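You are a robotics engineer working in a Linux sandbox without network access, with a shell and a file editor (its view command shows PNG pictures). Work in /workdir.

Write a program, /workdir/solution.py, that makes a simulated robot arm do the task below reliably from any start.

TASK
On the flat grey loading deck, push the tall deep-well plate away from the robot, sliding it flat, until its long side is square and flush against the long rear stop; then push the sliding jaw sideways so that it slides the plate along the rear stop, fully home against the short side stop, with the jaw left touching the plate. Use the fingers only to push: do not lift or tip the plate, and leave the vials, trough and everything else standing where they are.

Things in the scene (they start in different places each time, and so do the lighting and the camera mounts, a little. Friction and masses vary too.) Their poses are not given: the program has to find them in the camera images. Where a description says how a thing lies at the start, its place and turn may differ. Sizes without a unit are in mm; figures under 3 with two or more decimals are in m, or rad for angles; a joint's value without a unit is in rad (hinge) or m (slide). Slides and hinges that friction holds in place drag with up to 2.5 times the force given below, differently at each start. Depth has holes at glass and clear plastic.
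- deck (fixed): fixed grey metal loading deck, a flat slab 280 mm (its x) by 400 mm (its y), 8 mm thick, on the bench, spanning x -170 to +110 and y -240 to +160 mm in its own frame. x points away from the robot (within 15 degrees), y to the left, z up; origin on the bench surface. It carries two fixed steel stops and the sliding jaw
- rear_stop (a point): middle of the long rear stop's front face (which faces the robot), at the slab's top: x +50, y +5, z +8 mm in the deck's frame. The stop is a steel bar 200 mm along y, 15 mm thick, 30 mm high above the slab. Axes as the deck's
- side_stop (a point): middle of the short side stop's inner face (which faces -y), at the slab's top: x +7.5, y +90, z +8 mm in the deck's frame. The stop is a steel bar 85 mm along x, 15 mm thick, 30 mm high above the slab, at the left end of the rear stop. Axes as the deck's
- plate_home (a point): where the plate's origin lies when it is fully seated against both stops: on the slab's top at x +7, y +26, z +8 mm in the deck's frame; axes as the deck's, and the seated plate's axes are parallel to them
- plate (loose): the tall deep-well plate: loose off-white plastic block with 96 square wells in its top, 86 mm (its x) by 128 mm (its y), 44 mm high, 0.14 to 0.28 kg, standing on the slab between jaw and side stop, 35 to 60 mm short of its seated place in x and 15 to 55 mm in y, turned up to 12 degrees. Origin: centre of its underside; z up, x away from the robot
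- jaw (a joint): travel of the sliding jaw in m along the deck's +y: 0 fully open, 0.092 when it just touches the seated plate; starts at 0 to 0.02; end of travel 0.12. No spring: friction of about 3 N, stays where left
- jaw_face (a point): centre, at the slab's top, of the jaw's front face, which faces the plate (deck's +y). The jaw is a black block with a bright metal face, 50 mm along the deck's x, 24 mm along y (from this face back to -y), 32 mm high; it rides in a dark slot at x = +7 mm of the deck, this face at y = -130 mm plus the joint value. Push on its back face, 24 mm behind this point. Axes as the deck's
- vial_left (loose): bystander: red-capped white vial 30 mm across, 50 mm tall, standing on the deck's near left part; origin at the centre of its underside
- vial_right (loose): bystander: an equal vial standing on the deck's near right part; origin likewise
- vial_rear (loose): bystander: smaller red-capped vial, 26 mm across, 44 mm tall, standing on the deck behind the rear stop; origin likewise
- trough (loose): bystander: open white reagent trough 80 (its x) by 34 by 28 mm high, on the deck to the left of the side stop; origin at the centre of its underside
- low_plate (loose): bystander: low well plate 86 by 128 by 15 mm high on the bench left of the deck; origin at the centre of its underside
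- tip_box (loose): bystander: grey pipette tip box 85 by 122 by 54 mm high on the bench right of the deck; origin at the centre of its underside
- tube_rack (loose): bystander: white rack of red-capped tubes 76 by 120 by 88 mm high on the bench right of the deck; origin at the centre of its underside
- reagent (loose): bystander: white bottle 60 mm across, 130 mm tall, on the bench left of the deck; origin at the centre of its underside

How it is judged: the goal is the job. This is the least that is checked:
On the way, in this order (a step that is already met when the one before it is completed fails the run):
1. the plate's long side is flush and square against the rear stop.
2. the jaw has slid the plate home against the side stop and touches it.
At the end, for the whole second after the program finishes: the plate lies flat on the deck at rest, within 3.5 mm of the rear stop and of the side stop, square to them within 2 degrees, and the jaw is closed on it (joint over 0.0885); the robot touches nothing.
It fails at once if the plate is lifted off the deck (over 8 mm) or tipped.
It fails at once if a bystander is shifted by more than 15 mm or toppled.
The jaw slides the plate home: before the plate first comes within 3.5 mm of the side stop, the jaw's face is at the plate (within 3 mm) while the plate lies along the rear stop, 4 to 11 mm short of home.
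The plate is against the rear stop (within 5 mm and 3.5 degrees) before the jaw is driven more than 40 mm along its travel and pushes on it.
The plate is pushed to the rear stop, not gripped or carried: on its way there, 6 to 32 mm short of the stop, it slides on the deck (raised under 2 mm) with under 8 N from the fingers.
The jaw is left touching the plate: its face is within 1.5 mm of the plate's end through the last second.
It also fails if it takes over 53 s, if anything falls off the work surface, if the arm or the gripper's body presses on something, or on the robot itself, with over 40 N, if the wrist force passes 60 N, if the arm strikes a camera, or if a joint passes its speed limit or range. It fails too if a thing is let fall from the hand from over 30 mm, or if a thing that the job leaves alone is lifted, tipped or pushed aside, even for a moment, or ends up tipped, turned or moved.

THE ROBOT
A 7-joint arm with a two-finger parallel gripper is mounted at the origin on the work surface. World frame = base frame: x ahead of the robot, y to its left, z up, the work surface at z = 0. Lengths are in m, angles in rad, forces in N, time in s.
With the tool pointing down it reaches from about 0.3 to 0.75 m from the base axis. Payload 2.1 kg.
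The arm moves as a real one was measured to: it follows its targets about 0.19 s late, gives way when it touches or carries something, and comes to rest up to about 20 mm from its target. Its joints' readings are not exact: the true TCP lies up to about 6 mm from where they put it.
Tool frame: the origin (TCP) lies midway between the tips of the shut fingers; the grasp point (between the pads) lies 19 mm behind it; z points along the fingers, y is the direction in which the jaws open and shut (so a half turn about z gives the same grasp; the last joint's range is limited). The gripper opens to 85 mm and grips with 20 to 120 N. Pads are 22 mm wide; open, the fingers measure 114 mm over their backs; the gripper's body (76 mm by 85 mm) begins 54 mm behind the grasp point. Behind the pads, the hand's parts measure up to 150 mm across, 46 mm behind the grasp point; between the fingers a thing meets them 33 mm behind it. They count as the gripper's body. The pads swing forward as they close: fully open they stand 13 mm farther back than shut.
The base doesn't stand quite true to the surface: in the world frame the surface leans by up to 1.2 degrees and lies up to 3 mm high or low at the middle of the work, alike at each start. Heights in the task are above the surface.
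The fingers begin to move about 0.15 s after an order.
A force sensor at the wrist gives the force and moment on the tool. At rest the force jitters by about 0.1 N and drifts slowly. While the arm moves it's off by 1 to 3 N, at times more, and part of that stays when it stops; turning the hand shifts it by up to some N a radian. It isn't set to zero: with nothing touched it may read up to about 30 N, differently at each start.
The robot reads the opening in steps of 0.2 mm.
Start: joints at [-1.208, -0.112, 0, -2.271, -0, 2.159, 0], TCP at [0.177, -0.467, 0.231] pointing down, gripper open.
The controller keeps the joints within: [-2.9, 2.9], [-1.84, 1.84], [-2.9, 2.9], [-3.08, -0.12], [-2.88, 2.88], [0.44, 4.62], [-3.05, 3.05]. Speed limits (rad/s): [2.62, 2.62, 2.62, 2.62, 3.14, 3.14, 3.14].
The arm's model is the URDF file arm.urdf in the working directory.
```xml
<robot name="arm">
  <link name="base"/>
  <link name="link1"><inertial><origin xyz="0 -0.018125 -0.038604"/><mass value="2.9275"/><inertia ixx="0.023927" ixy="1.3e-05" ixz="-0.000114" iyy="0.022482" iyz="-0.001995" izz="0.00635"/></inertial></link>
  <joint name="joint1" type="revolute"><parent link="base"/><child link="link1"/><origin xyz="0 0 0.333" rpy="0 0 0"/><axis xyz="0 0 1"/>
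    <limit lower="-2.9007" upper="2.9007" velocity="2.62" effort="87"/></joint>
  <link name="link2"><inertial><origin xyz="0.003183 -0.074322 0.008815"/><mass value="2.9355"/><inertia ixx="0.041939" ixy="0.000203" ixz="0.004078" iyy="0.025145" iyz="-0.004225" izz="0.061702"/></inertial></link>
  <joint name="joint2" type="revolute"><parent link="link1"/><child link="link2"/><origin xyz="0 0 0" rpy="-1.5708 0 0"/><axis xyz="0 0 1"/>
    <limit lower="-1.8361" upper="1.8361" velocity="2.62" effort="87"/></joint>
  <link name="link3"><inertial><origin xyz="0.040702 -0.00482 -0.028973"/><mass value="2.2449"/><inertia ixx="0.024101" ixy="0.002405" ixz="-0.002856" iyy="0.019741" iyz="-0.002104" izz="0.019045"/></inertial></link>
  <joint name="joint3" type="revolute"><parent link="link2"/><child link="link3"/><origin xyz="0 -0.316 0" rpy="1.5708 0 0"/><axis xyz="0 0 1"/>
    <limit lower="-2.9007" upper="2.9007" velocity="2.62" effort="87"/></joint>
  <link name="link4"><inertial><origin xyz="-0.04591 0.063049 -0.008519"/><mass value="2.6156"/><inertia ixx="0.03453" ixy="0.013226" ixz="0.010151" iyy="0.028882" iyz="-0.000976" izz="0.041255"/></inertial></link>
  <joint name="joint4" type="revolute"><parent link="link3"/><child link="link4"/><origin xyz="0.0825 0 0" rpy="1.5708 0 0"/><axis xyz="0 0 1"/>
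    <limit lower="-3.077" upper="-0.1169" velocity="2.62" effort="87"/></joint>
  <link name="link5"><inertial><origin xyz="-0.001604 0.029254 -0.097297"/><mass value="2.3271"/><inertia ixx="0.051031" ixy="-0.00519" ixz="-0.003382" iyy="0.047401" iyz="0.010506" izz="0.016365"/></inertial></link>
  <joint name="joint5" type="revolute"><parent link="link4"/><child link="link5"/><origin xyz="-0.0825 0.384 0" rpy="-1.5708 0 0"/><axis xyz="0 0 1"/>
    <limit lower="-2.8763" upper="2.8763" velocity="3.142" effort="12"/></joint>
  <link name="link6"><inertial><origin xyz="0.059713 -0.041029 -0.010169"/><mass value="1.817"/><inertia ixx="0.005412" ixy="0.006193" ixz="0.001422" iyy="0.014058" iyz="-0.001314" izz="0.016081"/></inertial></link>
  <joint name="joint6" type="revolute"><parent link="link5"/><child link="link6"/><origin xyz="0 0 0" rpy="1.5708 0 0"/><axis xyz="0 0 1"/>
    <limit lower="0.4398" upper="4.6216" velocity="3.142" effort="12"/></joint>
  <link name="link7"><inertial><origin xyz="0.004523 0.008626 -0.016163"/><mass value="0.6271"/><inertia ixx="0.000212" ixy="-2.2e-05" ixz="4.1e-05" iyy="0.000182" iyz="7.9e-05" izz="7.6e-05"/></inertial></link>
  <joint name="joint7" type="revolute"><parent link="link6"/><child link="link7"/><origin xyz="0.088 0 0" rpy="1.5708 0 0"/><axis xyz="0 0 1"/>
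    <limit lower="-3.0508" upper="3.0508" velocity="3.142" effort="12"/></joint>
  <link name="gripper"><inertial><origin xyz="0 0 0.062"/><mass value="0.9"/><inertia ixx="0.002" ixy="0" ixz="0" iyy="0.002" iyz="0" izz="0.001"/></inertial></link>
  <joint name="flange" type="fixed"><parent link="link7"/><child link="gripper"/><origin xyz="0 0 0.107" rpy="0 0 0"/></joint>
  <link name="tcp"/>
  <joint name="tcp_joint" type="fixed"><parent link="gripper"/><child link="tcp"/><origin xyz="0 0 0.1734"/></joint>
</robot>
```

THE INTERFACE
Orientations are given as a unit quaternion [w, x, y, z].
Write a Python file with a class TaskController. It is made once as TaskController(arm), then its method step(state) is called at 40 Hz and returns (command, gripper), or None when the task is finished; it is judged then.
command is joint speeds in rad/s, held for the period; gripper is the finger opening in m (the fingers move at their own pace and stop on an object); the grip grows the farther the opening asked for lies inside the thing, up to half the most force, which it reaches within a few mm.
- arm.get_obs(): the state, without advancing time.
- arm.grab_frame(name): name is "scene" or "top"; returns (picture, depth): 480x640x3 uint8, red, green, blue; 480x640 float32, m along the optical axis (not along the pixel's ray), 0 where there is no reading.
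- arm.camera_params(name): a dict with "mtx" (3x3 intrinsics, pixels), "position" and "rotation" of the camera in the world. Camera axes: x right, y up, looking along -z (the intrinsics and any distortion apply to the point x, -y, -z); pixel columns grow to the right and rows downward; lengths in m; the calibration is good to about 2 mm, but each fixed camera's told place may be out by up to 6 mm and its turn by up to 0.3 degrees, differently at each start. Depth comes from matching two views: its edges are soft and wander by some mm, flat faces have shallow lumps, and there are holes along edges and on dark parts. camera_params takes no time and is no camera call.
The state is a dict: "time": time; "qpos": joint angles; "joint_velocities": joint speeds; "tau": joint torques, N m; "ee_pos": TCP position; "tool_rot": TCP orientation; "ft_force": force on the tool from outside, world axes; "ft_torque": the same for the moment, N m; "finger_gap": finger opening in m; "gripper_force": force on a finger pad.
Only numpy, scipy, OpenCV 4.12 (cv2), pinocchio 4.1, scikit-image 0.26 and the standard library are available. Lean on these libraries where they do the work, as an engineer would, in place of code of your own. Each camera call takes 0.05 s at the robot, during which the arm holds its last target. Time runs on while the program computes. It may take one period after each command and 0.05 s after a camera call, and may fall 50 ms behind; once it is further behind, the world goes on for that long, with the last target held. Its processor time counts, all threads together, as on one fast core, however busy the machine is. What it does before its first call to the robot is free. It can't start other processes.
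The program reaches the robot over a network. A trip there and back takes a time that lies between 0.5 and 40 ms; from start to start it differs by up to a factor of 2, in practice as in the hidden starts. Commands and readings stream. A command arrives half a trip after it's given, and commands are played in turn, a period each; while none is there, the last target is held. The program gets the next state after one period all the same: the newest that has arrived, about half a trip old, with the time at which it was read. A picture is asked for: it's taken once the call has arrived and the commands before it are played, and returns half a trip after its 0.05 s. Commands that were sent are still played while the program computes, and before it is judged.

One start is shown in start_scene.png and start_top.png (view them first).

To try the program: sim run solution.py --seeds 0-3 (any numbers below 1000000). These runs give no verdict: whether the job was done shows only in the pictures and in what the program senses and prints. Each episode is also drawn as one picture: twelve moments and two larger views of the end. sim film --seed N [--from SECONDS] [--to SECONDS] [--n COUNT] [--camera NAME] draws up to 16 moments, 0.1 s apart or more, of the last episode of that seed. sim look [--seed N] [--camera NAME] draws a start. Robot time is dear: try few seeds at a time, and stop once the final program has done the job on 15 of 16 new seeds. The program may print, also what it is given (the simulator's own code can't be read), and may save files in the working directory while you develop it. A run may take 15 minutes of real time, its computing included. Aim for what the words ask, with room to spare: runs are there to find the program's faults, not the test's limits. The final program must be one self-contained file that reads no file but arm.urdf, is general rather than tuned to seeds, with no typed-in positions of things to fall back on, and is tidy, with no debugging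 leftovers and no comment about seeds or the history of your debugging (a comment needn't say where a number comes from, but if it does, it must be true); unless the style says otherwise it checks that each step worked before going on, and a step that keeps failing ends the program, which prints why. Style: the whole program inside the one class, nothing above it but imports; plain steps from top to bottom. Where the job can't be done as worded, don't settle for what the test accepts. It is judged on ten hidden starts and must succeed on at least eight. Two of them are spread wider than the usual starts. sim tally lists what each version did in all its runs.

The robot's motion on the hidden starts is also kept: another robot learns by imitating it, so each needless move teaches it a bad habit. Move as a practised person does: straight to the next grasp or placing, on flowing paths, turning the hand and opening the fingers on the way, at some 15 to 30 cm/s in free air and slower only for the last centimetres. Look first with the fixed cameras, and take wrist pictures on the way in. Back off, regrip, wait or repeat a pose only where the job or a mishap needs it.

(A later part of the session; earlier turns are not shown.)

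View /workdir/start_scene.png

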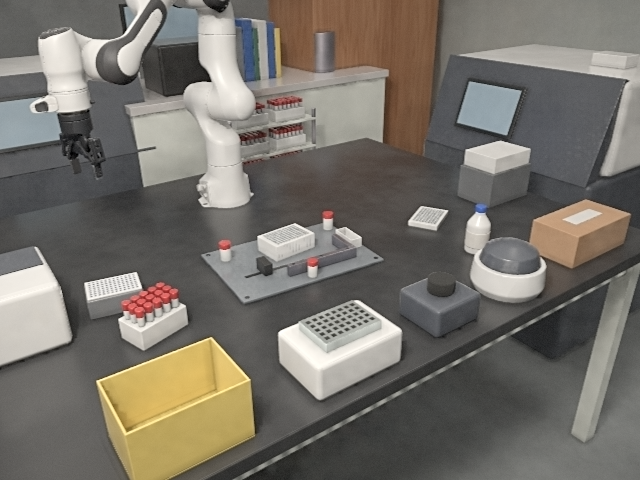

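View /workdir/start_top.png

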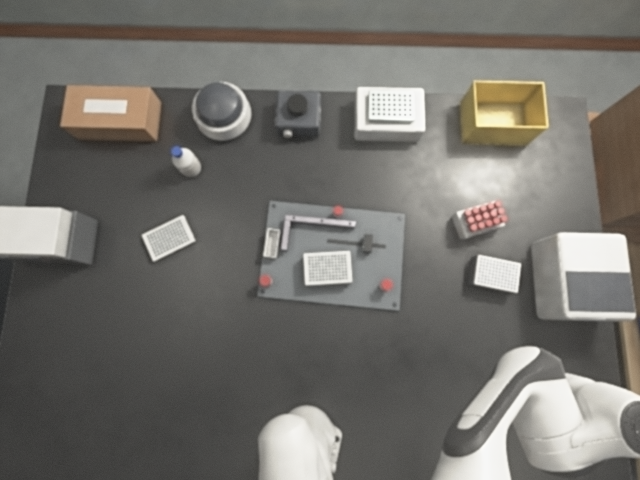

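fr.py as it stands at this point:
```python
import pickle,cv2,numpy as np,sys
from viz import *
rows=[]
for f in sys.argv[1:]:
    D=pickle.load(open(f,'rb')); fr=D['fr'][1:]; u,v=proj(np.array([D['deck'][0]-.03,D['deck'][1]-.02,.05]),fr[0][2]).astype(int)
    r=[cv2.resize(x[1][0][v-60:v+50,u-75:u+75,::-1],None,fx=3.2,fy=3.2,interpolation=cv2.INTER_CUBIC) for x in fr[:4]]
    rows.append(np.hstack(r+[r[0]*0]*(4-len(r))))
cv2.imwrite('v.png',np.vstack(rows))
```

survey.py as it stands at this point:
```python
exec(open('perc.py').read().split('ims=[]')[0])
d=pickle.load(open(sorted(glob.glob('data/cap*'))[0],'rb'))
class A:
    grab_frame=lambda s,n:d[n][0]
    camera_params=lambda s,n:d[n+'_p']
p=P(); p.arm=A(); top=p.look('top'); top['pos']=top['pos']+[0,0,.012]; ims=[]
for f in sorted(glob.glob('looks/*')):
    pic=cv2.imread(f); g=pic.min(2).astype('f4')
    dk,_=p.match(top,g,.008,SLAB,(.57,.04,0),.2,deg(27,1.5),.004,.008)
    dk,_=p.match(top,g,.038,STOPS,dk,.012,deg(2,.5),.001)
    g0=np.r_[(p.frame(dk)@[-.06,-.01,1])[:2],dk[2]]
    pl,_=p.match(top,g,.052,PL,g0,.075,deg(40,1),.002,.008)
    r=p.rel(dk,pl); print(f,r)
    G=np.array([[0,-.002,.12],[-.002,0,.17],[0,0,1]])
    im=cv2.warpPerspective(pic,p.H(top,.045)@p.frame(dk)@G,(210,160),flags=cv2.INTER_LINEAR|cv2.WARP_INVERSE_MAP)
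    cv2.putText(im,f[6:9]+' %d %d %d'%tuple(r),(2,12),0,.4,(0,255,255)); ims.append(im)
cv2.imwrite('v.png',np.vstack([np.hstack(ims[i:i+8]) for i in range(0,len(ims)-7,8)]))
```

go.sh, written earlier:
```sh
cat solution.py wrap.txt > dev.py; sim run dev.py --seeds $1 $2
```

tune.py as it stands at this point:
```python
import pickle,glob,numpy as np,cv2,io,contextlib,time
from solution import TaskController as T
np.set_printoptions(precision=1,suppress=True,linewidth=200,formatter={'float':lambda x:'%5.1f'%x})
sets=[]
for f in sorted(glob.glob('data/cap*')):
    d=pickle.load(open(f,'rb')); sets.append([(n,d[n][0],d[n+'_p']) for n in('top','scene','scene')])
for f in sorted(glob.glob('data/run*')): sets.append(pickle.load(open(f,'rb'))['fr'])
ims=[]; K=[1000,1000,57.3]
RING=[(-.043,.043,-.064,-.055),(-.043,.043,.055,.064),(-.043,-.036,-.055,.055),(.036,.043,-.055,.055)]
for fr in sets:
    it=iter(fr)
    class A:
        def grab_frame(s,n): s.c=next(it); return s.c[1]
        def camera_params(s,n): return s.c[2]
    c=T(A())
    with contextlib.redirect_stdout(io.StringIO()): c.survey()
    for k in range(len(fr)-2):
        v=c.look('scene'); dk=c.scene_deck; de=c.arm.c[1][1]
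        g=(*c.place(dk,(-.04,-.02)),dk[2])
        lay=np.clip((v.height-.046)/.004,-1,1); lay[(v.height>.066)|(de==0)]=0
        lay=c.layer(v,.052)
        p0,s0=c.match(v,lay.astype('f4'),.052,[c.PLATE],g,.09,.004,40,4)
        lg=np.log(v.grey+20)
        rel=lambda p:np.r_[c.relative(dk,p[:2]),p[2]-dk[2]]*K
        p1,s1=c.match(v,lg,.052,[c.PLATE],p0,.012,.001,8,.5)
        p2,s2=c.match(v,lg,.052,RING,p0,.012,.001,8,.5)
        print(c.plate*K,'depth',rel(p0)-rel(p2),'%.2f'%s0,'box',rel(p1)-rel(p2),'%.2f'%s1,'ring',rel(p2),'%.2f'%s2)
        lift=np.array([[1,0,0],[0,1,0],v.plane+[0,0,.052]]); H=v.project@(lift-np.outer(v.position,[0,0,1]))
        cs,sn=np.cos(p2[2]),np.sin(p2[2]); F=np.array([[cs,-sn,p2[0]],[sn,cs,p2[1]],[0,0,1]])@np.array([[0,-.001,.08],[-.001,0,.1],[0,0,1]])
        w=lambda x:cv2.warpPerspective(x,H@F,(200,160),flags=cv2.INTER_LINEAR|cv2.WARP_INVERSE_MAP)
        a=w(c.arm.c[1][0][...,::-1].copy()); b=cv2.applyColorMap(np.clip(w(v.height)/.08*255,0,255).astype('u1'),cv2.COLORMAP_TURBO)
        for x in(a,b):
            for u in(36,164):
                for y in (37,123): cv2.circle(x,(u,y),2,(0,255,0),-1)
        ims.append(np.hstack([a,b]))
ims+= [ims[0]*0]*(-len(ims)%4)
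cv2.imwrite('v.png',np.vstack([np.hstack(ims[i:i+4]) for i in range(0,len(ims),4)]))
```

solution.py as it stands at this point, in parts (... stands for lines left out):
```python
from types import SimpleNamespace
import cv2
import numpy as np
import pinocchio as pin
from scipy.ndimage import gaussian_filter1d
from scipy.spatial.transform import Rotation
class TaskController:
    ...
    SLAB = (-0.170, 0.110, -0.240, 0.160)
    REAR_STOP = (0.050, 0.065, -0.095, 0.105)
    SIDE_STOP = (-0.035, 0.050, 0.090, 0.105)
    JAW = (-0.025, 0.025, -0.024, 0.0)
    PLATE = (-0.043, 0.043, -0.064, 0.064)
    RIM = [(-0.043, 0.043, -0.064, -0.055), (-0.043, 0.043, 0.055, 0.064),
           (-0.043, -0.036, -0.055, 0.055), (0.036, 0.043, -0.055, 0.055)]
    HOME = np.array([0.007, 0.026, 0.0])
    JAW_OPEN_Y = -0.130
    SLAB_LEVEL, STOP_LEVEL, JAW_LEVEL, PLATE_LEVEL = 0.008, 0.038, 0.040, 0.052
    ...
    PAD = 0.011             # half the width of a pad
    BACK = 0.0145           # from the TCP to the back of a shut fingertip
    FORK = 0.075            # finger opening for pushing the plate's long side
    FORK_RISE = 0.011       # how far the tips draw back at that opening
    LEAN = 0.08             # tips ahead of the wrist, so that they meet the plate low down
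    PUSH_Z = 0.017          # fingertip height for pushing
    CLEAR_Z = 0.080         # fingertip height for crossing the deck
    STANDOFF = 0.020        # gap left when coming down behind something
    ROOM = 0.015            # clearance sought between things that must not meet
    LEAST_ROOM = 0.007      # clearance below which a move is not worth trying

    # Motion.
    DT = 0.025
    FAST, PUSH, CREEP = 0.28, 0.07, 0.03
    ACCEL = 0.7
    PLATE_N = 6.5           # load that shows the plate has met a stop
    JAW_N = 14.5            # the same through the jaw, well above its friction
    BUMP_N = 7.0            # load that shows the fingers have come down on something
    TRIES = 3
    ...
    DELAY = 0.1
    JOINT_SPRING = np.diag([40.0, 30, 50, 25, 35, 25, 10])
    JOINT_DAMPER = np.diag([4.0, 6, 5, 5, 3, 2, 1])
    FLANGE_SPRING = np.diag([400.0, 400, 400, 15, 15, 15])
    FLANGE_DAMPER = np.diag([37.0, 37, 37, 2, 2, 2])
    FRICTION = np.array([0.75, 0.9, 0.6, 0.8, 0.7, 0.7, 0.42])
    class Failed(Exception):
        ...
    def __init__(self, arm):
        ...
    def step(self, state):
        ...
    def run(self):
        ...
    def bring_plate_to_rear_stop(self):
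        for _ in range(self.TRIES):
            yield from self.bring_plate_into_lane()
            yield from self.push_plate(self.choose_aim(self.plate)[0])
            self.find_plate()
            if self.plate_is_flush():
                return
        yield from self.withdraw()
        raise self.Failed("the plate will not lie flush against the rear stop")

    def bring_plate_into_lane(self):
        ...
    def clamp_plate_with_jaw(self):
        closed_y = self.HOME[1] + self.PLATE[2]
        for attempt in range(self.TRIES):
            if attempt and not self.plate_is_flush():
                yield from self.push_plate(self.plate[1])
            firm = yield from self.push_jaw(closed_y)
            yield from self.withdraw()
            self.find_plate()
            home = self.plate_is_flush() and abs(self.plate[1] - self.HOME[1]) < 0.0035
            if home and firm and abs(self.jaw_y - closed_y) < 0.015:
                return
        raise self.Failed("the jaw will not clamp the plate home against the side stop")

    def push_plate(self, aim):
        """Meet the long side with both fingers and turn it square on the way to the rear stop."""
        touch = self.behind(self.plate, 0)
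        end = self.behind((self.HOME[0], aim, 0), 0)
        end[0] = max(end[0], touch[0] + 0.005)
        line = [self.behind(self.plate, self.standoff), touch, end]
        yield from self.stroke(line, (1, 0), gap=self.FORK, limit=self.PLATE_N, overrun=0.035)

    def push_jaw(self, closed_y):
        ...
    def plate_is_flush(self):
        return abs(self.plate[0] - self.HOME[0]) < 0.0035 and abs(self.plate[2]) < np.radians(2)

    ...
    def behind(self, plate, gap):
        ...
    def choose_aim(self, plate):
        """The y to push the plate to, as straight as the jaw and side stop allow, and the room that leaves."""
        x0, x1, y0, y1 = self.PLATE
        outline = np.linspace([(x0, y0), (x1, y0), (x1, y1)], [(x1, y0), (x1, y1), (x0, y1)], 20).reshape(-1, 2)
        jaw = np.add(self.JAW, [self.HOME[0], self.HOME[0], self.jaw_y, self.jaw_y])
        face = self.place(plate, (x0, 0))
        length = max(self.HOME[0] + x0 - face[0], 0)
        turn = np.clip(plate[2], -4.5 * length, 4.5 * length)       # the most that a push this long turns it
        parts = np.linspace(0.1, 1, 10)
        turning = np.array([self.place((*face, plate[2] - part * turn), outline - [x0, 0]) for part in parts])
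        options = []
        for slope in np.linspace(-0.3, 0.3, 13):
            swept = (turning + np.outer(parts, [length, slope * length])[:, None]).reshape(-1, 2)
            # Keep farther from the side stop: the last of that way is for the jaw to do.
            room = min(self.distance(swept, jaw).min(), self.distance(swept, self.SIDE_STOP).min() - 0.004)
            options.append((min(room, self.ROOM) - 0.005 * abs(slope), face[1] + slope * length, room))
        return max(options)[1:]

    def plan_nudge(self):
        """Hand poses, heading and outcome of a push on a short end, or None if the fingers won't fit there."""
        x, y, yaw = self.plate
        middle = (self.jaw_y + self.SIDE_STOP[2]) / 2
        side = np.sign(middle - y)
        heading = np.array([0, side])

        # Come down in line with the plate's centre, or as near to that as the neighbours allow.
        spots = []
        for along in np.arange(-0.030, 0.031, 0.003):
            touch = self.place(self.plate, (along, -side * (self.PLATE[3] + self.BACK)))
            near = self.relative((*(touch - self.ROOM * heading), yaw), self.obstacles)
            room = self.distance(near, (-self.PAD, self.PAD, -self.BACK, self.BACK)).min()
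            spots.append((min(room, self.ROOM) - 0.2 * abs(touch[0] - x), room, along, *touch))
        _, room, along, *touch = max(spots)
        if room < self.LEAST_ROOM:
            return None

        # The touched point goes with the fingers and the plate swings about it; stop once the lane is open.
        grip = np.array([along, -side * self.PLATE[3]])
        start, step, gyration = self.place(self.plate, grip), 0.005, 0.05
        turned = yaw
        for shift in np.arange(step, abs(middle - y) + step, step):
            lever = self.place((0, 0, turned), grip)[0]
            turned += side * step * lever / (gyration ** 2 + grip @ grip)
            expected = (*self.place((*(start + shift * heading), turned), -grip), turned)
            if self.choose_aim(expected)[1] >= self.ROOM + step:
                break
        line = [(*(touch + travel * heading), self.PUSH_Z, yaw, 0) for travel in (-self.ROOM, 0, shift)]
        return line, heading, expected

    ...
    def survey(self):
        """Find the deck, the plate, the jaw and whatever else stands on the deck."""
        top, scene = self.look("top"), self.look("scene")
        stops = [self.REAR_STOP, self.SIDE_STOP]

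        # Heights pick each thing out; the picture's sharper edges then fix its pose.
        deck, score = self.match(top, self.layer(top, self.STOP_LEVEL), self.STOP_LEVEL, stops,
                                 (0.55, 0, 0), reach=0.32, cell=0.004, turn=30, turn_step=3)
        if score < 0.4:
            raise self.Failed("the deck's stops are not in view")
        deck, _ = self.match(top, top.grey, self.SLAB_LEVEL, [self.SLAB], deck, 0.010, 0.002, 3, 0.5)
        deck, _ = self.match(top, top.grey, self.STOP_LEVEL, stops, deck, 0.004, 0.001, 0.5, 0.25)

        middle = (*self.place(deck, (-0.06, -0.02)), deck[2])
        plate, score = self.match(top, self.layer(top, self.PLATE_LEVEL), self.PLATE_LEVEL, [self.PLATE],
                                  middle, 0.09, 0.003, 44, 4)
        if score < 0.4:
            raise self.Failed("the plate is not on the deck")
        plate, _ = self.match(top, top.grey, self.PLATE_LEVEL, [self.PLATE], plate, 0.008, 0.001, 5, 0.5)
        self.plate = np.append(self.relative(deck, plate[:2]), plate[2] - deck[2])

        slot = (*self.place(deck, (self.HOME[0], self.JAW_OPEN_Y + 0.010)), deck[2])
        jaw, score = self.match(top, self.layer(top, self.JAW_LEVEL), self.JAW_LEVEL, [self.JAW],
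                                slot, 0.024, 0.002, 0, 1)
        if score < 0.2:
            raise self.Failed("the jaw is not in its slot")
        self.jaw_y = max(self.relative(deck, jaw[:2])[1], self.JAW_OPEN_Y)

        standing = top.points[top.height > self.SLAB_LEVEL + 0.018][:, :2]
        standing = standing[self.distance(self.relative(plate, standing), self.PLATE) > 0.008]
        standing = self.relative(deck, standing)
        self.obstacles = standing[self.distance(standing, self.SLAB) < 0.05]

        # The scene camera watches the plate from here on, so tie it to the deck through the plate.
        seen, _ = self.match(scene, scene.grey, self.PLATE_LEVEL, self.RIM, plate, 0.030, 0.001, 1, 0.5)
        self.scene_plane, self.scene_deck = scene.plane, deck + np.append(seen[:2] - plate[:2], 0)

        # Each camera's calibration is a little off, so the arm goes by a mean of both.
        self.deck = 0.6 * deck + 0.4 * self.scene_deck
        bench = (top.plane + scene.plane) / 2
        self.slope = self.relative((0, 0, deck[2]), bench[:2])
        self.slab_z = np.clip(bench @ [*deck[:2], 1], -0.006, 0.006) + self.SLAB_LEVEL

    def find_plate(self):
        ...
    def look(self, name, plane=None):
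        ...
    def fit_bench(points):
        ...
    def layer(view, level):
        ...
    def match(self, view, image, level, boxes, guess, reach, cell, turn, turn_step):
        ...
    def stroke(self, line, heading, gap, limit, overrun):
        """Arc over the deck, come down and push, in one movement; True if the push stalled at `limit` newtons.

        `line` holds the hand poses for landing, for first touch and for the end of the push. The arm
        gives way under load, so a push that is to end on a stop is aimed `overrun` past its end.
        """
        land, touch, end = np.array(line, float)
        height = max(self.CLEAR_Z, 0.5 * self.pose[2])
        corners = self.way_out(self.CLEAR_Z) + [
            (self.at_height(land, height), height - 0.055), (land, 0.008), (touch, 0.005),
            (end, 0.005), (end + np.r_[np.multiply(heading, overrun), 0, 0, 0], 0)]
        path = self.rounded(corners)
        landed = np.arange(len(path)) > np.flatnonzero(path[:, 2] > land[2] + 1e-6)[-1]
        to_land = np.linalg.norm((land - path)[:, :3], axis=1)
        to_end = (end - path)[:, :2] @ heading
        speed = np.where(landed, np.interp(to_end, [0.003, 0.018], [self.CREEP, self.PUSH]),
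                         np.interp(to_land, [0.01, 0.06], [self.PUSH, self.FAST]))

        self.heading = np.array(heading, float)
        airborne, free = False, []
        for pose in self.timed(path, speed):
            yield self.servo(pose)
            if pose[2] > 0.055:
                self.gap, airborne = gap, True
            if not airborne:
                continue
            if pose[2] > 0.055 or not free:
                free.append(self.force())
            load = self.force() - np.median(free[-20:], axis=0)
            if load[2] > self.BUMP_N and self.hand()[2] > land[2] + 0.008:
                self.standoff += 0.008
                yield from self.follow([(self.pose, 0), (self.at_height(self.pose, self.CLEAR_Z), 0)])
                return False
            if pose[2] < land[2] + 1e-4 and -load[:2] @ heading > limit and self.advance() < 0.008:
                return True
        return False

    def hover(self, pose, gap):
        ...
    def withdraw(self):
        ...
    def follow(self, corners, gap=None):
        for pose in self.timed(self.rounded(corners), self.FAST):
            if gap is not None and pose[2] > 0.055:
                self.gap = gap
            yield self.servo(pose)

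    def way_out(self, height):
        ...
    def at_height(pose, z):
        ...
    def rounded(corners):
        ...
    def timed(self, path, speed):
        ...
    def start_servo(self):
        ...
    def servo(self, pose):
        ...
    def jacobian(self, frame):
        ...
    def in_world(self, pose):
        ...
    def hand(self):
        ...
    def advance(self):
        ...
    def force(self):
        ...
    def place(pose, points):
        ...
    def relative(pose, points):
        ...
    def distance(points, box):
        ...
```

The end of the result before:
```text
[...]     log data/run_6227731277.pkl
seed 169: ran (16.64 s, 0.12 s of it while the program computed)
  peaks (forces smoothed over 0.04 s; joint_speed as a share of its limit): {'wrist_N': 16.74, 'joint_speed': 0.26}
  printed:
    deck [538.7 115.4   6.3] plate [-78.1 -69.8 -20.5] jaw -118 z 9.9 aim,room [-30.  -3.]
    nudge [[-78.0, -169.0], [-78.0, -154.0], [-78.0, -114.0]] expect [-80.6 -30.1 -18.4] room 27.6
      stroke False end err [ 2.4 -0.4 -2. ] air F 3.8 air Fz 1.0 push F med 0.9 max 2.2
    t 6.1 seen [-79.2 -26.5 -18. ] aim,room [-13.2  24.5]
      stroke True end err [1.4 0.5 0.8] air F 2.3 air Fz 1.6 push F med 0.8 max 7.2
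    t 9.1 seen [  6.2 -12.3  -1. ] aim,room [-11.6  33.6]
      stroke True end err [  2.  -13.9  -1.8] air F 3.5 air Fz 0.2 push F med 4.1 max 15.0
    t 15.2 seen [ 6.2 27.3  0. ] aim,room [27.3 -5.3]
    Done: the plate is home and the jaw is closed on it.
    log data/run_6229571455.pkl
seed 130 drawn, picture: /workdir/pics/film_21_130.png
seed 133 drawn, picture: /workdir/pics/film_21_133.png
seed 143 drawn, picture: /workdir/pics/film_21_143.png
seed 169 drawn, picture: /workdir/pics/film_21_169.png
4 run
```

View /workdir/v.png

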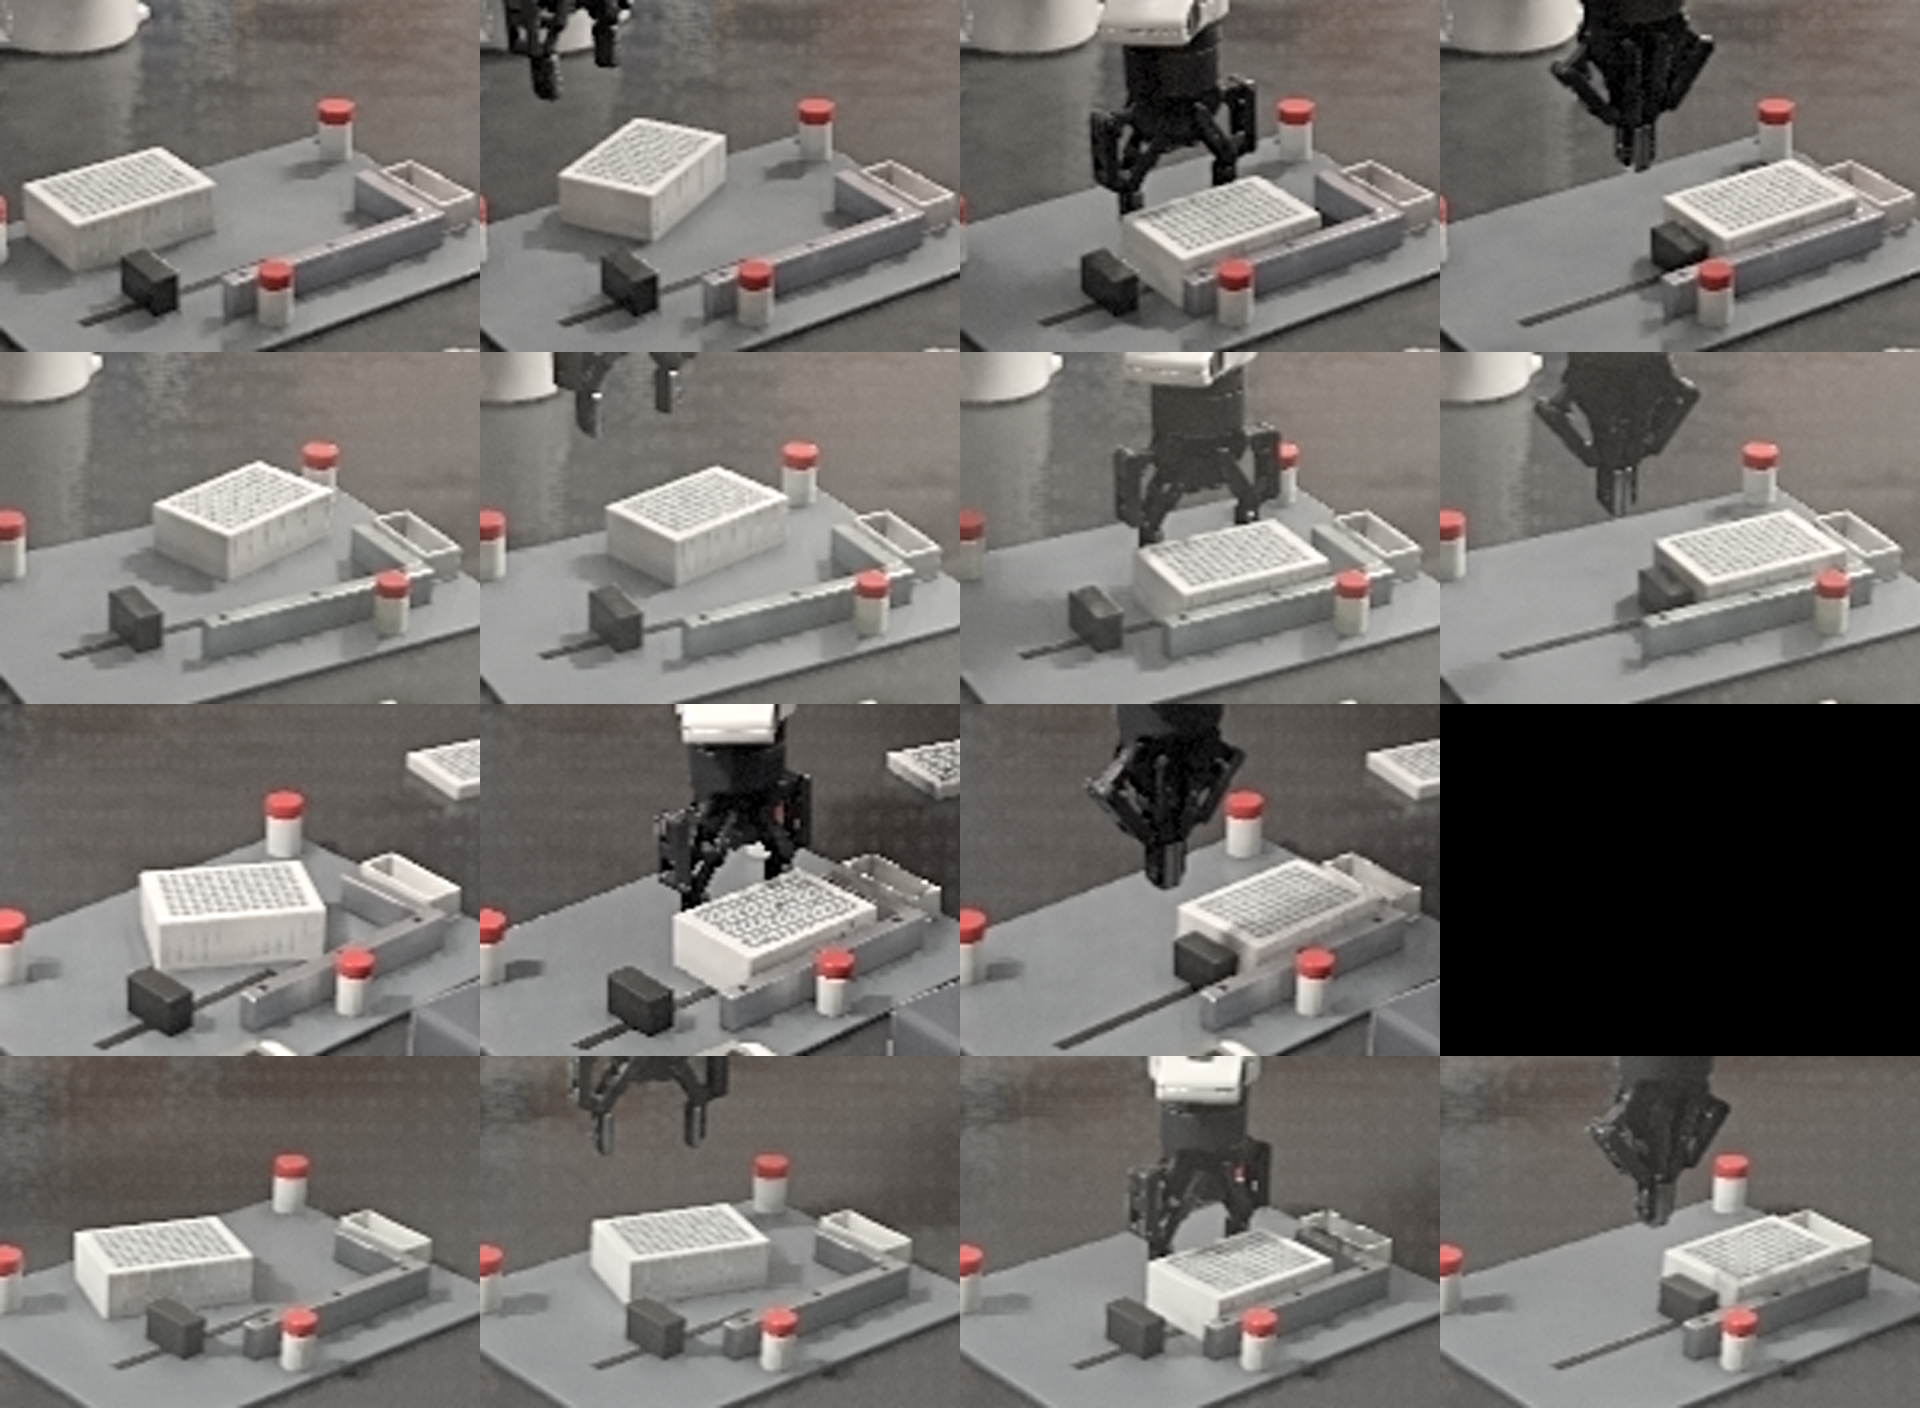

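```bash
cd /workdir; cat > edit3.py <<'E'
s=open('solution.py').read()
def sub(a,b):
    global s
    assert s.count(a)==1,a
    s=s.replace(a,b)
sub("    ROOM = 0.015            # clearance sought between things that must not meet\n",
    "    ROOM = 0.015            # clearance sought for the plate on its way\n    FINGER_ROOM = 0.012     # clearance sought for the fingers in a tight spot\n")
sub("touch - self.ROOM * heading","touch - self.FINGER_ROOM * heading")
sub("(min(room, self.ROOM) - 0.2 *","(min(room, self.FINGER_ROOM) - 0.2 *")
sub("(-self.ROOM, 0, shift)","(-self.FINGER_ROOM, 0, shift)")
sub("""        # The touched point goes with the fingers and the plate swings about it; stop once the lane is open.
""","""        # The touched point goes with the fingers and the plate swings about it.
        # Stop once the lane is open, or before the plate swings out over the deck's near edge.
""")
sub("""            if self.choose_aim(expected)[1] >= self.ROOM + step:
""","""            near_edge = expected[0] < min(x - step, self.SLAB[0] + 0.035)
            if near_edge or self.choose_aim(expected)[1] >= self.ROOM + step:
""")
sub("""        return max(options)[1:]
""","""        _, aim, room = max(options)

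        # The parted fingers need their room too, where they come down.
        land, span = self.behind(plate, self.STANDOFF), self.FORK / 2 + self.BACK
        near = self.relative(land[[0, 1, 3]], self.obstacles)
        return aim, min(room, self.distance(near, (-self.PAD, self.PAD, -span, span)).min() - 0.004)
""")
sub("self.PLATE) > 0.008]","self.PLATE) > 0.012]")
sub("""            yield from self.push_plate(self.choose_aim(self.plate)[0])
            self.find_plate()
            if self.plate_is_flush():""","""            firm = yield from self.push_plate(self.choose_aim(self.plate)[0])
            self.find_plate()
            if firm and self.plate_is_flush():""")
sub('''turn it square on the way to the rear stop."""''','''square it on the way; True if it came to a firm stop."""''')
sub("        yield from self.stroke(line, (1, 0), gap=self.FORK, limit=self.PLATE_N, overrun=0.035)","        return (yield from self.stroke(line, (1, 0), gap=self.FORK, limit=self.PLATE_N, overrun=0.035))")
sub("self.HOME[1]) < 0.0035","self.HOME[1]) < self.SEEN_WITHIN")
sub("self.HOME[0]) < 0.0035 and abs(self.plate[2]) < np.radians(2)","self.HOME[0]) < self.SEEN_WITHIN and abs(self.plate[2]) < np.radians(2.5)")
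sub("    TRIES = 3\n","    SEEN_WITHIN = 0.005     # a plate that was felt to stop and is seen this near a stop is against it\n    TRIES = 3\n")
sub("pose[2] > 0.055:\n                self.gap, air","pose[2] > 0.055:\n                self.gap, air")
s=s.replace("0.055:","self.ALOFT_Z:").replace("> 0.055 or","> self.ALOFT_Z or").replace("height - 0.055","height - self.ALOFT_Z")
sub("    CLEAR_Z =","    ALOFT_Z = 0.055         # fingertip height just above everything on the deck\n    CLEAR_Z =")
open('solution.py','w').write(s)
E
python edit3.py; cat > chk.py <<'E'
exec(open('tune.py').read().split('for fr in sets')[0])
import pinocchio as pin
for fr in sets:
    it=iter(fr)
    class A:
        def grab_frame(s,n): s.c=next(it); return s.c[1]
        def camera_params(s,n): return s.c[2]
    c=T(A()); c.survey(); o=c.obstacles; k=(o[:,0]<-.05)
    d=c.distance(c.relative(c.plate,o[k]),c.PLATE); r=c.choose_aim(c.plate); p0=c.plate.copy(); n=c.plan_nudge() if r[1]<c.LEAST_ROOM else None
    c.find_plate()
    print(p0*K,len(o),'nearest %.0f'%(d.min()*1e3),np.multiply(r,1e3),'next',c.plate*K, n and np.multiply(n[2],K))
# joint ranges for extreme hand places
m=c.model; d=m.createData()
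for p in [(.24,0,.02),(.24,0,.16),(.28,.2,.02),(.78,0,.02),(.75,.2,.1)]:
    q=np.array([0,.3,0,-2.3,0,2.6,0.])
    for _ in range(100):
        J=pin.computeFrameJacobian(m,d,q,c.tcp,pin.LOCAL_WORLD_ALIGNED); pin.framesForwardKinematics(m,d,q); X=d.oMf[c.tcp]
        q=q+.3*np.linalg.solve(np.vstack([J,np.eye(7)[2]]),np.r_[p-X.translation,pin.log3(pin.rpy.rpyToMatrix(np.pi,-.08,0)@X.rotation.T),0])
    print(p,np.round(q,2).tolist())
E
python chk.py; sh go.sh 171,114,157,112,153 | tee o.txt; python fr.py $(awk '/^ *log/{print $2}' o.txt)
```

View /workdir/v.png

```text
[-61.2  -7.9  -3.0] 976 nearest 58 [ -5.6  27.6] next [-60.7  -8.1  -3.0] None
[-63.4 -13.7 -27.0] 1028 nearest 80 [  5.8  17.2] next [-63.5 -13.9 -26.5] None
[-54.2 -16.5   5.0] 1107 nearest 86 [-20.3  33.7] next [-53.8 -16.3   5.0] None
[-71.6  16.1 -14.0] 1033 nearest 33 [  3.3  10.9] next [-72.0  15.4 -14.0] None
[-52.3 -25.5  -3.5] 1002 nearest 72 [-22.9  36.5] next [-53.3 -26.1  -3.5] None
[-67.6 -21.0 -14.0] 940 nearest 73 [-10.6  22.4] next [-68.5 -21.7 -13.5] None
[-53.2 -12.1 -23.0] 996 nearest 61 [  4.7  18.0] next [-52.4 -11.5 -22.5] None
[-95.0 -20.0  18.0] 1023 nearest 67 [-33.3  18.7] next [-95.6 -20.6  18.0] None
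[-47.8   0.9   8.5] 1355 nearest 62 [ -5.4  16.5] next [-48.0   1.4   9.0] None
[-58.6 -59.9 -21.0] 997 nearest 65 [-25.7  -6.5] next [-58.1 -59.3 -21.5] [-60.8 -20.1 -19.2]
[-81.8 -12.5 -25.0] 979 nearest 55 [  5.7  16.4] next [-81.2 -12.7 -25.0] None
[-67.4  -2.4 -21.0] 1118 nearest 40 [  5.9  15.9] next [-68.1  -2.2 -21.5] None
[-88.5 -43.8  15.0] 941 nearest 44 [-36.1  17.6] next [-88.5 -43.6  15.0] None
[-23.8   0.2  -8.5] 1053 nearest 58 [  6.5  15.5] next [-24.0   0.7  -8.0] None
[-71.6  16.1 -14.0] 1033 nearest 33 [  3.3  10.9] next [  8.8  -1.0   0.0] None
[-71.6  16.1 -14.0] 1033 nearest 33 [  3.3  10.9] next [  8.8   1.0  -0.5] None
[-102.0 -90.0   0.0] 1032 nearest 30 [-84.6 -10.0] next [-124.7 -59.9  42.0] [-125.1 -25.9  23.3]
[-50.9 -12.8 -30.5] 1444 nearest 86 [  9.0  15.8] next [  6.9   2.0  -1.0] None
[-78.1 -69.8 -20.5] 1004 nearest 62 [-30.0  -3.0] next [-79.2 -26.5 -18.0] [-80.6 -30.1 -18.4]
[-102.0 -90.0   0.0] 1032 nearest 30 [-84.6 -10.0] next [-130.2 -31.5  29.5] [-125.1 -25.9  23.3]
[-99.9  24.8  17.0] 1038 nearest 34 [-19.3   3.8] next [-101.9   0.5  14.5] [-102.1  -5.0  15.1]
(0.24, 0, 0.02) [-0.0, -0.29, 0.0, -3.28, -0.0, 3.07, 0.0]
(0.24, 0, 0.16) [-0.0, -1.11, 0.0, -3.19, -0.0, 2.16, -0.0]
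(0.28, 0.2, 0.02) [0.59, -0.02, 0.0, -2.94, -0.28, 2.98, 0.86]
(0.78, 0, 0.02) [0.0, 0.97, 0.0, -1.21, -0.0, 2.26, -0.0]
(0.75, 0.2, 0.1) [0.27, 0.84, 0.0, -1.23, -0.03, 2.14, 0.28]
seed 171: ran (16.68 s, 0.17 s of it while the program computed)
  peaks (forces smoothed over 0.04 s; joint_speed as a share of its limit): {'wrist_N': 15.98, 'joint_speed': 0.27}
  printed:
    deck [578.   49.5  -6.3] plate [-116.  -71.    1.] jaw -112 z 6.5 aim,room [-34.8  -4.5]
    nudge [[-115.0, -161.0], [-115.0, -149.0], [-115.0, -104.0]] expect [-116.6  -26.     1.5] room 12.1
      stroke False end err [ 1.9 -0.7 -2.5] air F 3.8 air Fz 0.5 push F med 0.9 max 2.6
    t 6.0 seen [-114.   -24.7    0. ] aim,room [-24.7  23.3]
      stroke True end err [ 0.5 -0.2  0.6] air F 2.9 air Fz 0.9 push F med 0.8 max 6.8
    t 9.4 seen [  6.9 -25.4  -1. ] aim,room [-24.6  22.2]
      stroke True end err [  1.6 -15.   -1.2] air F 3.3 air Fz 1.3 push F med 4.9 max 14.5
    t 15.2 seen [ 7.7 23.6 -0.5] aim,room [23.9 -1.9]
    Done: the plate is home and the jaw is closed on it.
    log data/run_6349093489.pkl
seed 114: ran (16.72 s, 0.16 s of it while the program computed)
  peaks (forces smoothed over 0.04 s; joint_speed as a share of its limit): {'wrist_N': 15.11, 'joint_speed': 0.4}
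  printed:
    deck [618.1 -77.8   5.8] plate [-92. -86.  -1.] jaw -112 z 12.9 aim,room [-80.3 -10. ]
    nudge [[-93.0, -177.0], [-93.0, -165.0], [-93.0, -105.0]] expect [-91.1 -26.   -1.8] room 18.8
      stroke False end err [ 1.9 -1.4 -2.3] air F 3.5 air Fz 0.4 push F med 0.6 max 1.5
    t 6.0 seen [-89.9 -25.8  -3. ] aim,room [-23.6  21.4]
      stroke True end err [ 6.1 -0.8  1.1] air F 4.0 air Fz 1.4 push F med 0.7 max 6.9
    t 9.3 seen [  7.2 -24.5  -1. ] aim,room [-23.7  23.1]
      stroke True end err [  2.4 -12.9  -2.6] air F 4.4 air Fz 1.2 push F med 6.0 max 14.6
    t 15.3 seen [ 8.9 25.3  0. ] aim,room [25.3 -3.3]
    Done: the plate is home and the jaw is closed on it.
    log data/run_6351318789.pkl
seed 157: ran (13.02 s, 0.14 s of it while the program computed)
  peaks (forces smoothed over 0.04 s; joint_speed as a share of its limit): {'wrist_N': 15.38, 'joint_speed': 0.32}
  printed:
    deck [491.2 137.4  -8.5] plate [-48.4 -31.3  23. ] jaw -112 z 14.0 aim,room [-32.5  16.7]
      stroke True end err [ 5.7  0.4 -0.1] air F 4.3 air Fz 1.7 push F med 0.8 max 7.1
    t 5.6 seen [  6.  -33.8   0. ] aim,room [-33.8  14.2]
      stroke True end err [ 0.8 -4.6 -0.5] air F 3.1 air Fz 0.9 push F med 7.6 max 14.1
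    t 11.6 seen [ 6.7 25.7  0. ] aim,room [25.7 -7.7]
    Done: the plate is home and the jaw is closed on it.
    log data/run_6345777027.pkl
seed 112: ran (13.86 s, 0.08 s of it while the program computed)
  peaks (forces smoothed over 0.04 s; joint_speed as a share of its limit): {'wrist_N': 15.58, 'joint_speed': 0.29}
  printed:
    deck [643.5  62.9 -13.8] plate [-96.2   0.7 -17.5] jaw -122 z 14.0 aim,room [ 3.5 17.7]
      stroke True end err [ 1.8 -0.4  0.3] air F 3.9 air Fz 1.3 push F med 0.9 max 7.4
    t 6.2 seen [ 7.   2.4 -1.5] aim,room [ 3.5 18.5]
      stroke True end err [  0.2 -13.3  -0.3] air F 2.7 air Fz 0.8 push F med 4.0 max 14.1
    t 12.5 seen [ 6.2 25.7 -0.5] aim,room [26.1 -4.1]
    Done: the plate is home and the jaw is closed on it.
    log data/run_6347453728.pkl
seed 153: ran (12.09 s, 0.08 s of it while the program computed)
  peaks (forces smoothed over 0.04 s; joint_speed as a share of its limit): {'wrist_N': 15.0, 'joint_speed': 0.32}
  printed:
    deck [571.1  86.4  10. ] plate [-17.2 -30.1   8.5] jaw -112 z 12.4 aim,room [-32.9  15.6]
      stroke True end err [ 1.2 -0.6 -0.2] air F 4.7 air Fz 0.3 push F med 1.0 max 6.6
    t 4.8 seen [  7.1 -34.2  -1. ] aim,room [-33.5  13.4]
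      stroke True end err [  1.2 -14.8  -2.4] air F 3.7 air Fz -0.5 push F med 7.2 max 14.4
    t 10.7 seen [ 5.7 26.   0.5] aim,room [25.7 -4.4]
    Done: the plate is home and the jaw is closed on it.
    log data/run_6365154598.pkl
seed 112 drawn, picture: /workdir/pics/film_26_112.png
seed 114 drawn, picture: /workdir/pics/film_26_114.png
seed 153 drawn, picture: /workdir/pics/film_26_153.png
seed 157 drawn, picture: /workdir/pics/film_26_157.png
seed 171 drawn, picture: /workdir/pics/film_26_171.png
5 run
```

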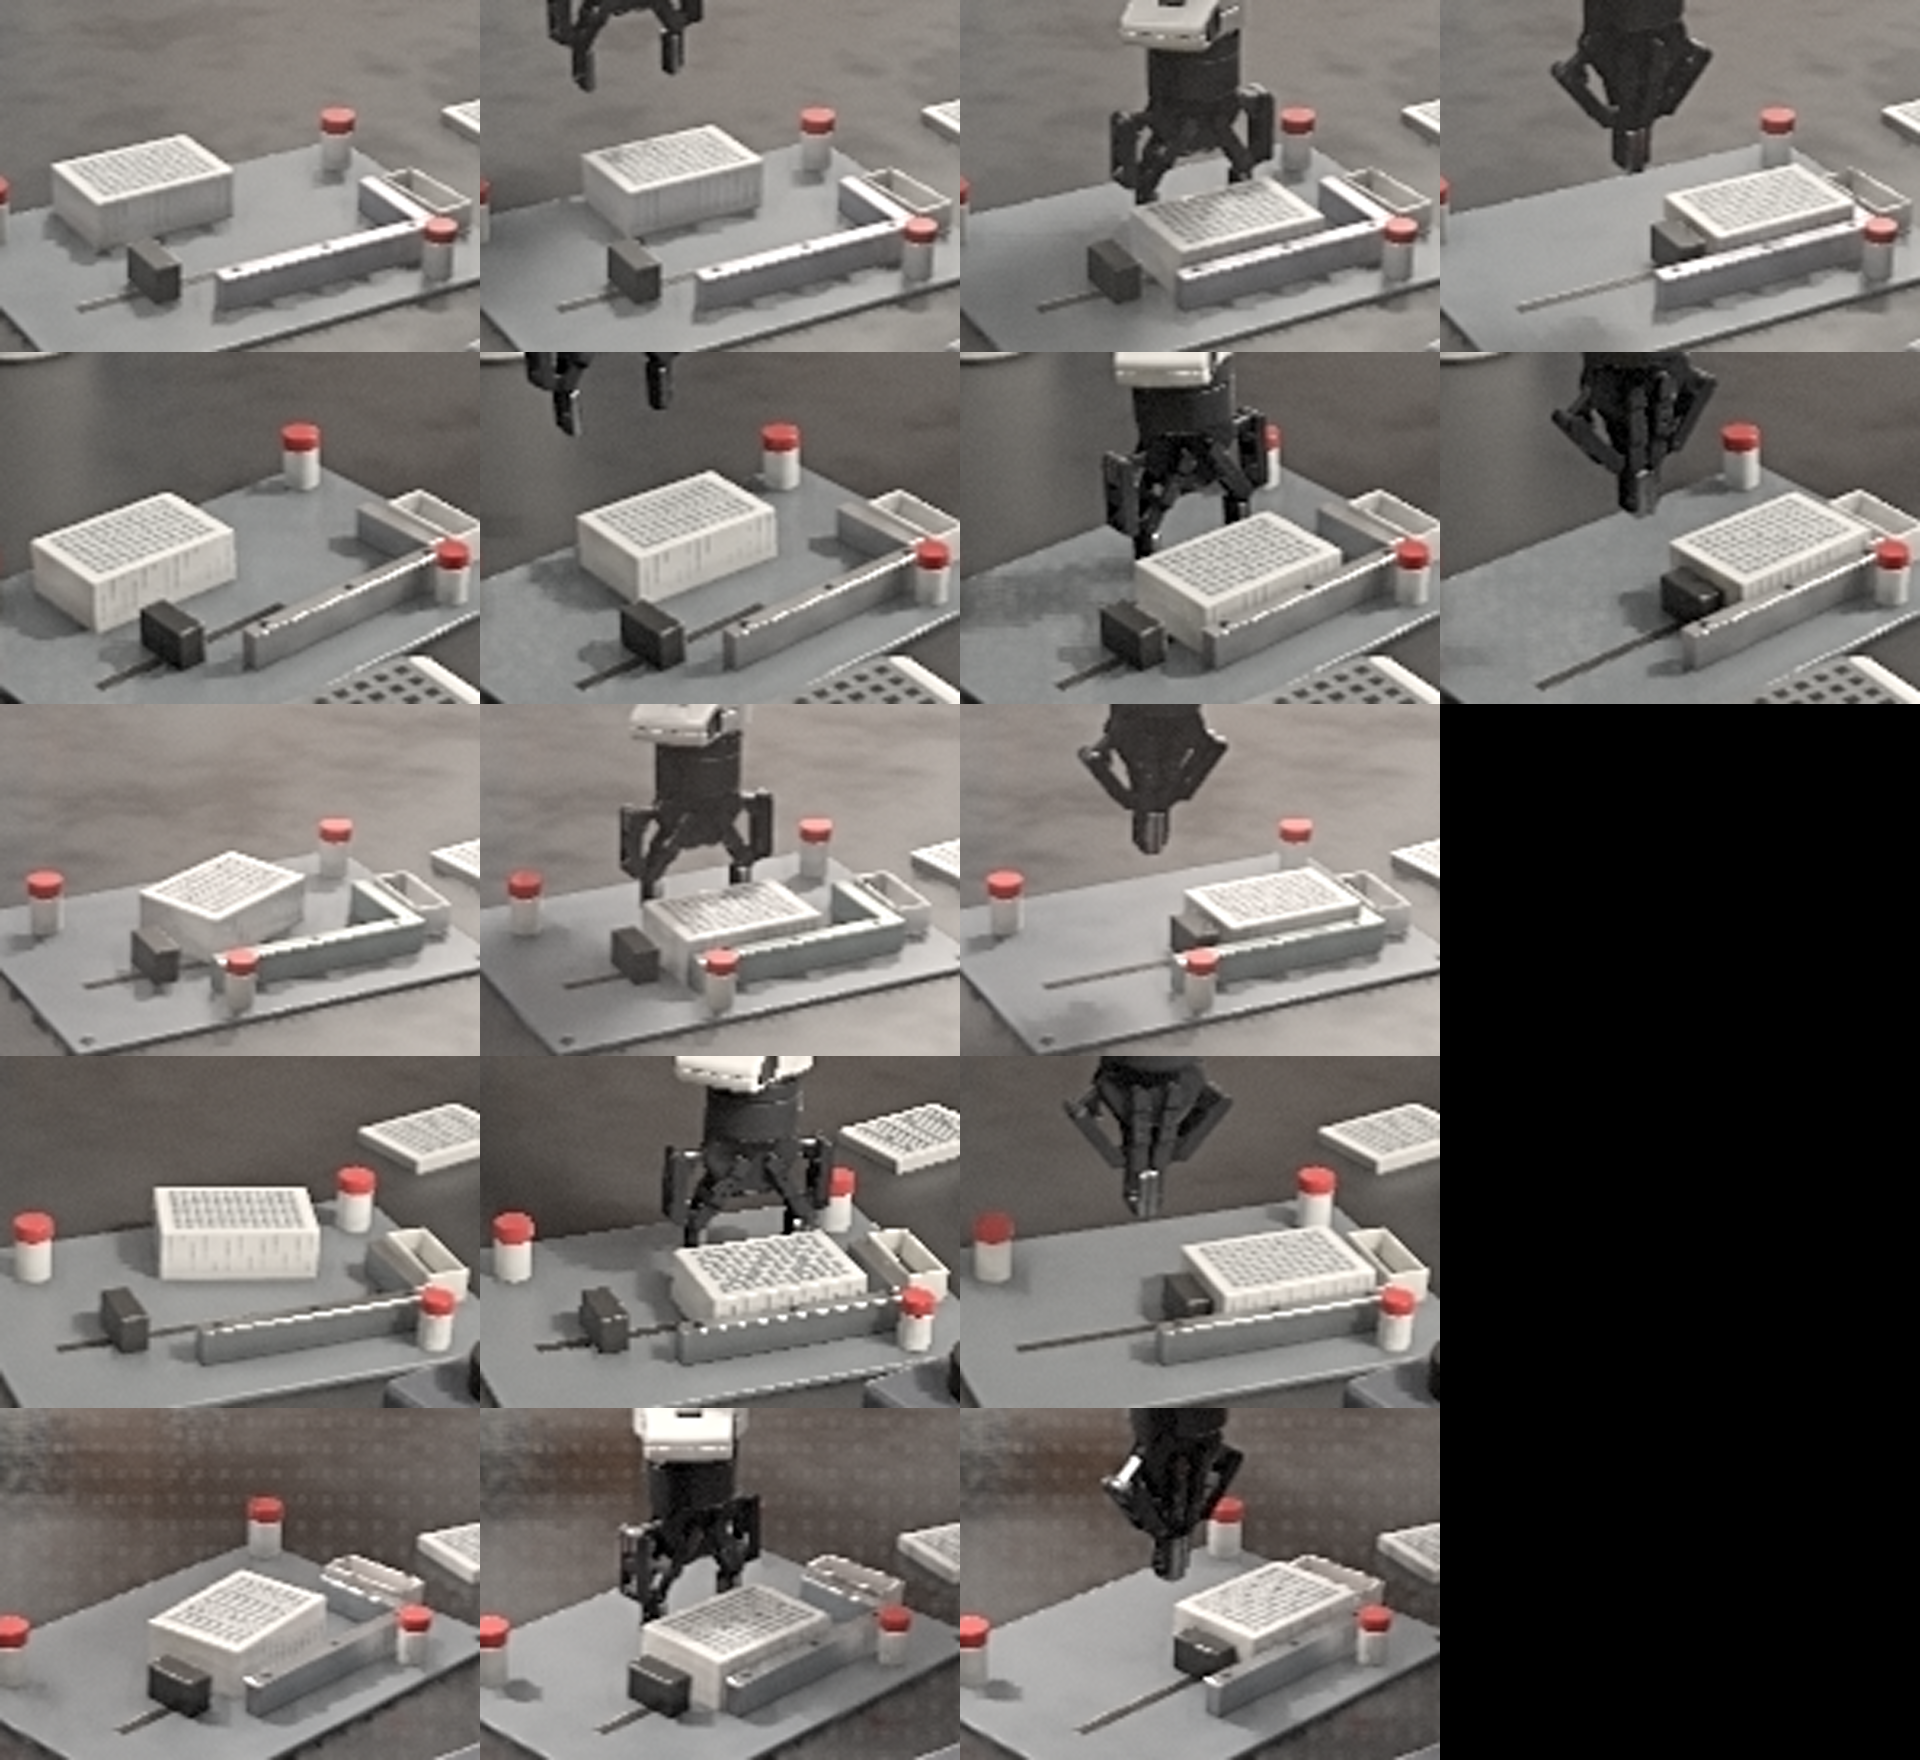

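```bash
cd /workdir; cat > chk2.py <<'E'
exec(open('tune.py').read().split('sets=[]')[0])
for f in sorted(glob.glob('data/run_6*')):
    D=pickle.load(open(f,'rb')); it=iter(D['fr'])
    class A:
        def grab_frame(s,n): s.c=next(it); return s.c[1]
        def camera_params(s,n): return s.c[2]
    c=T(A()); c.survey(); top=(c.deck-.4*c.scene_deck)/.6
    L=D['log']; H=np.array([l['hand'] for l in L]); G=np.array([l['gap'] for l in L]); lo=H[:,2]<.025
    k=lo&(G>.05); ex=H[k,0].max()+.047; k=lo&(G<.01)&(H[:,0]>-.01); ey=H[k,1].max()+.0765
    it=iter(D['fr']); z=[c.look(n).plane@[*top[:2],1]*1e3 for n in('top','scene')]
    print('err',np.array([ex,ey])*1e3,'scene-top',c.relative(top,c.scene_deck[:2])*1e3,'z',np.array(z),'used %.1f'%(c.slab_z*1e3-8),c.deck*[1e3,1e3,57.3], 'min q4 %.2f'%min(l['st']['qpos'][3] for l in L))
E
python chk2.py; sed -i 's/print(f,r)/print(f,r,dk[:2]*1000,"land r %.0f"%(1000*np.linalg.norm((p.frame(pl)@[-.074,0,1])[:2])))/' survey.py; python survey.py | awk '{print $NF,$0}' | sort -n | sed -n '1,5p;78,80p'
```

```text
err [ -0.0  -1.8] scene-top [  4.2  -4.8] z [  5.8  -1.5] used 2.2 [664.3  28.2   4.3] min q4 -2.63
err [  1.4  -1.8] scene-top [ 12.1  -7.7] z [ -2.2   6.0] used 1.9 [538.7 115.4   6.3] min q4 -2.79
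err [ -3.8  -0.3] scene-top [  8.0  -3.9] z [  7.1   1.5] used 4.3 [553.5 -81.6   2.3] min q4 -2.80
err [  3.4  -4.8] scene-top [ -5.2  -3.7] z [ -2.0   3.0] used 0.5 [557.8 -42.0  -2.3] min q4 -2.84
err [  6.0   7.4] scene-top [ -3.8   3.8] z [  9.4   2.9] used 6.0 [491.2 137.4  -8.5] min q4 -2.97
err [  2.0  -1.3] scene-top [ 12.4 -10.3] z [  8.9   4.2] used 6.0 [643.5  62.9 -13.8] min q4 -2.77
err [  0.7  -2.9] scene-top [  4.0   3.0] z [ -2.0  -1.0] used -1.5 [578.0  49.5  -6.3] min q4 -2.84
err [  6.6  -0.8] scene-top [  3.2  11.9] z [  1.6   8.1] used 4.9 [618.1 -77.8   5.8] min q4 -2.57
err [  1.3  -2.7] scene-top [ -0.9  -7.2] z [  3.4   5.4] used 4.4 [571.1  86.4  10.0] min q4 -2.71
353 looks/151.png [-76.1 -17.7  -1. ] [502.4 -21.2] land r 353
366 looks/149.png [-77.4 -14.7  15. ] [513.7  -9.6] land r 366
372 looks/167.png [-33.2 -14.8   7. ] [475.4  58.6] land r 372
373 looks/133.png [-102.   -88.3    3. ] [ 524.8 -105.2] land r 373
374 looks/118.png [-99.    3.3   4. ] [543.3 -13.6] land r 374
557 looks/152.png [-58.1  -9.5  14. ] [ 654.7 -171.4] land r 557
574 looks/143.png [-55.9 -14.8 -31. ] [693.  -6.] land r 574
583 looks/164.png [-35.8  -7.3  -3. ] [ 683.8 -107.4] land r 583
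```

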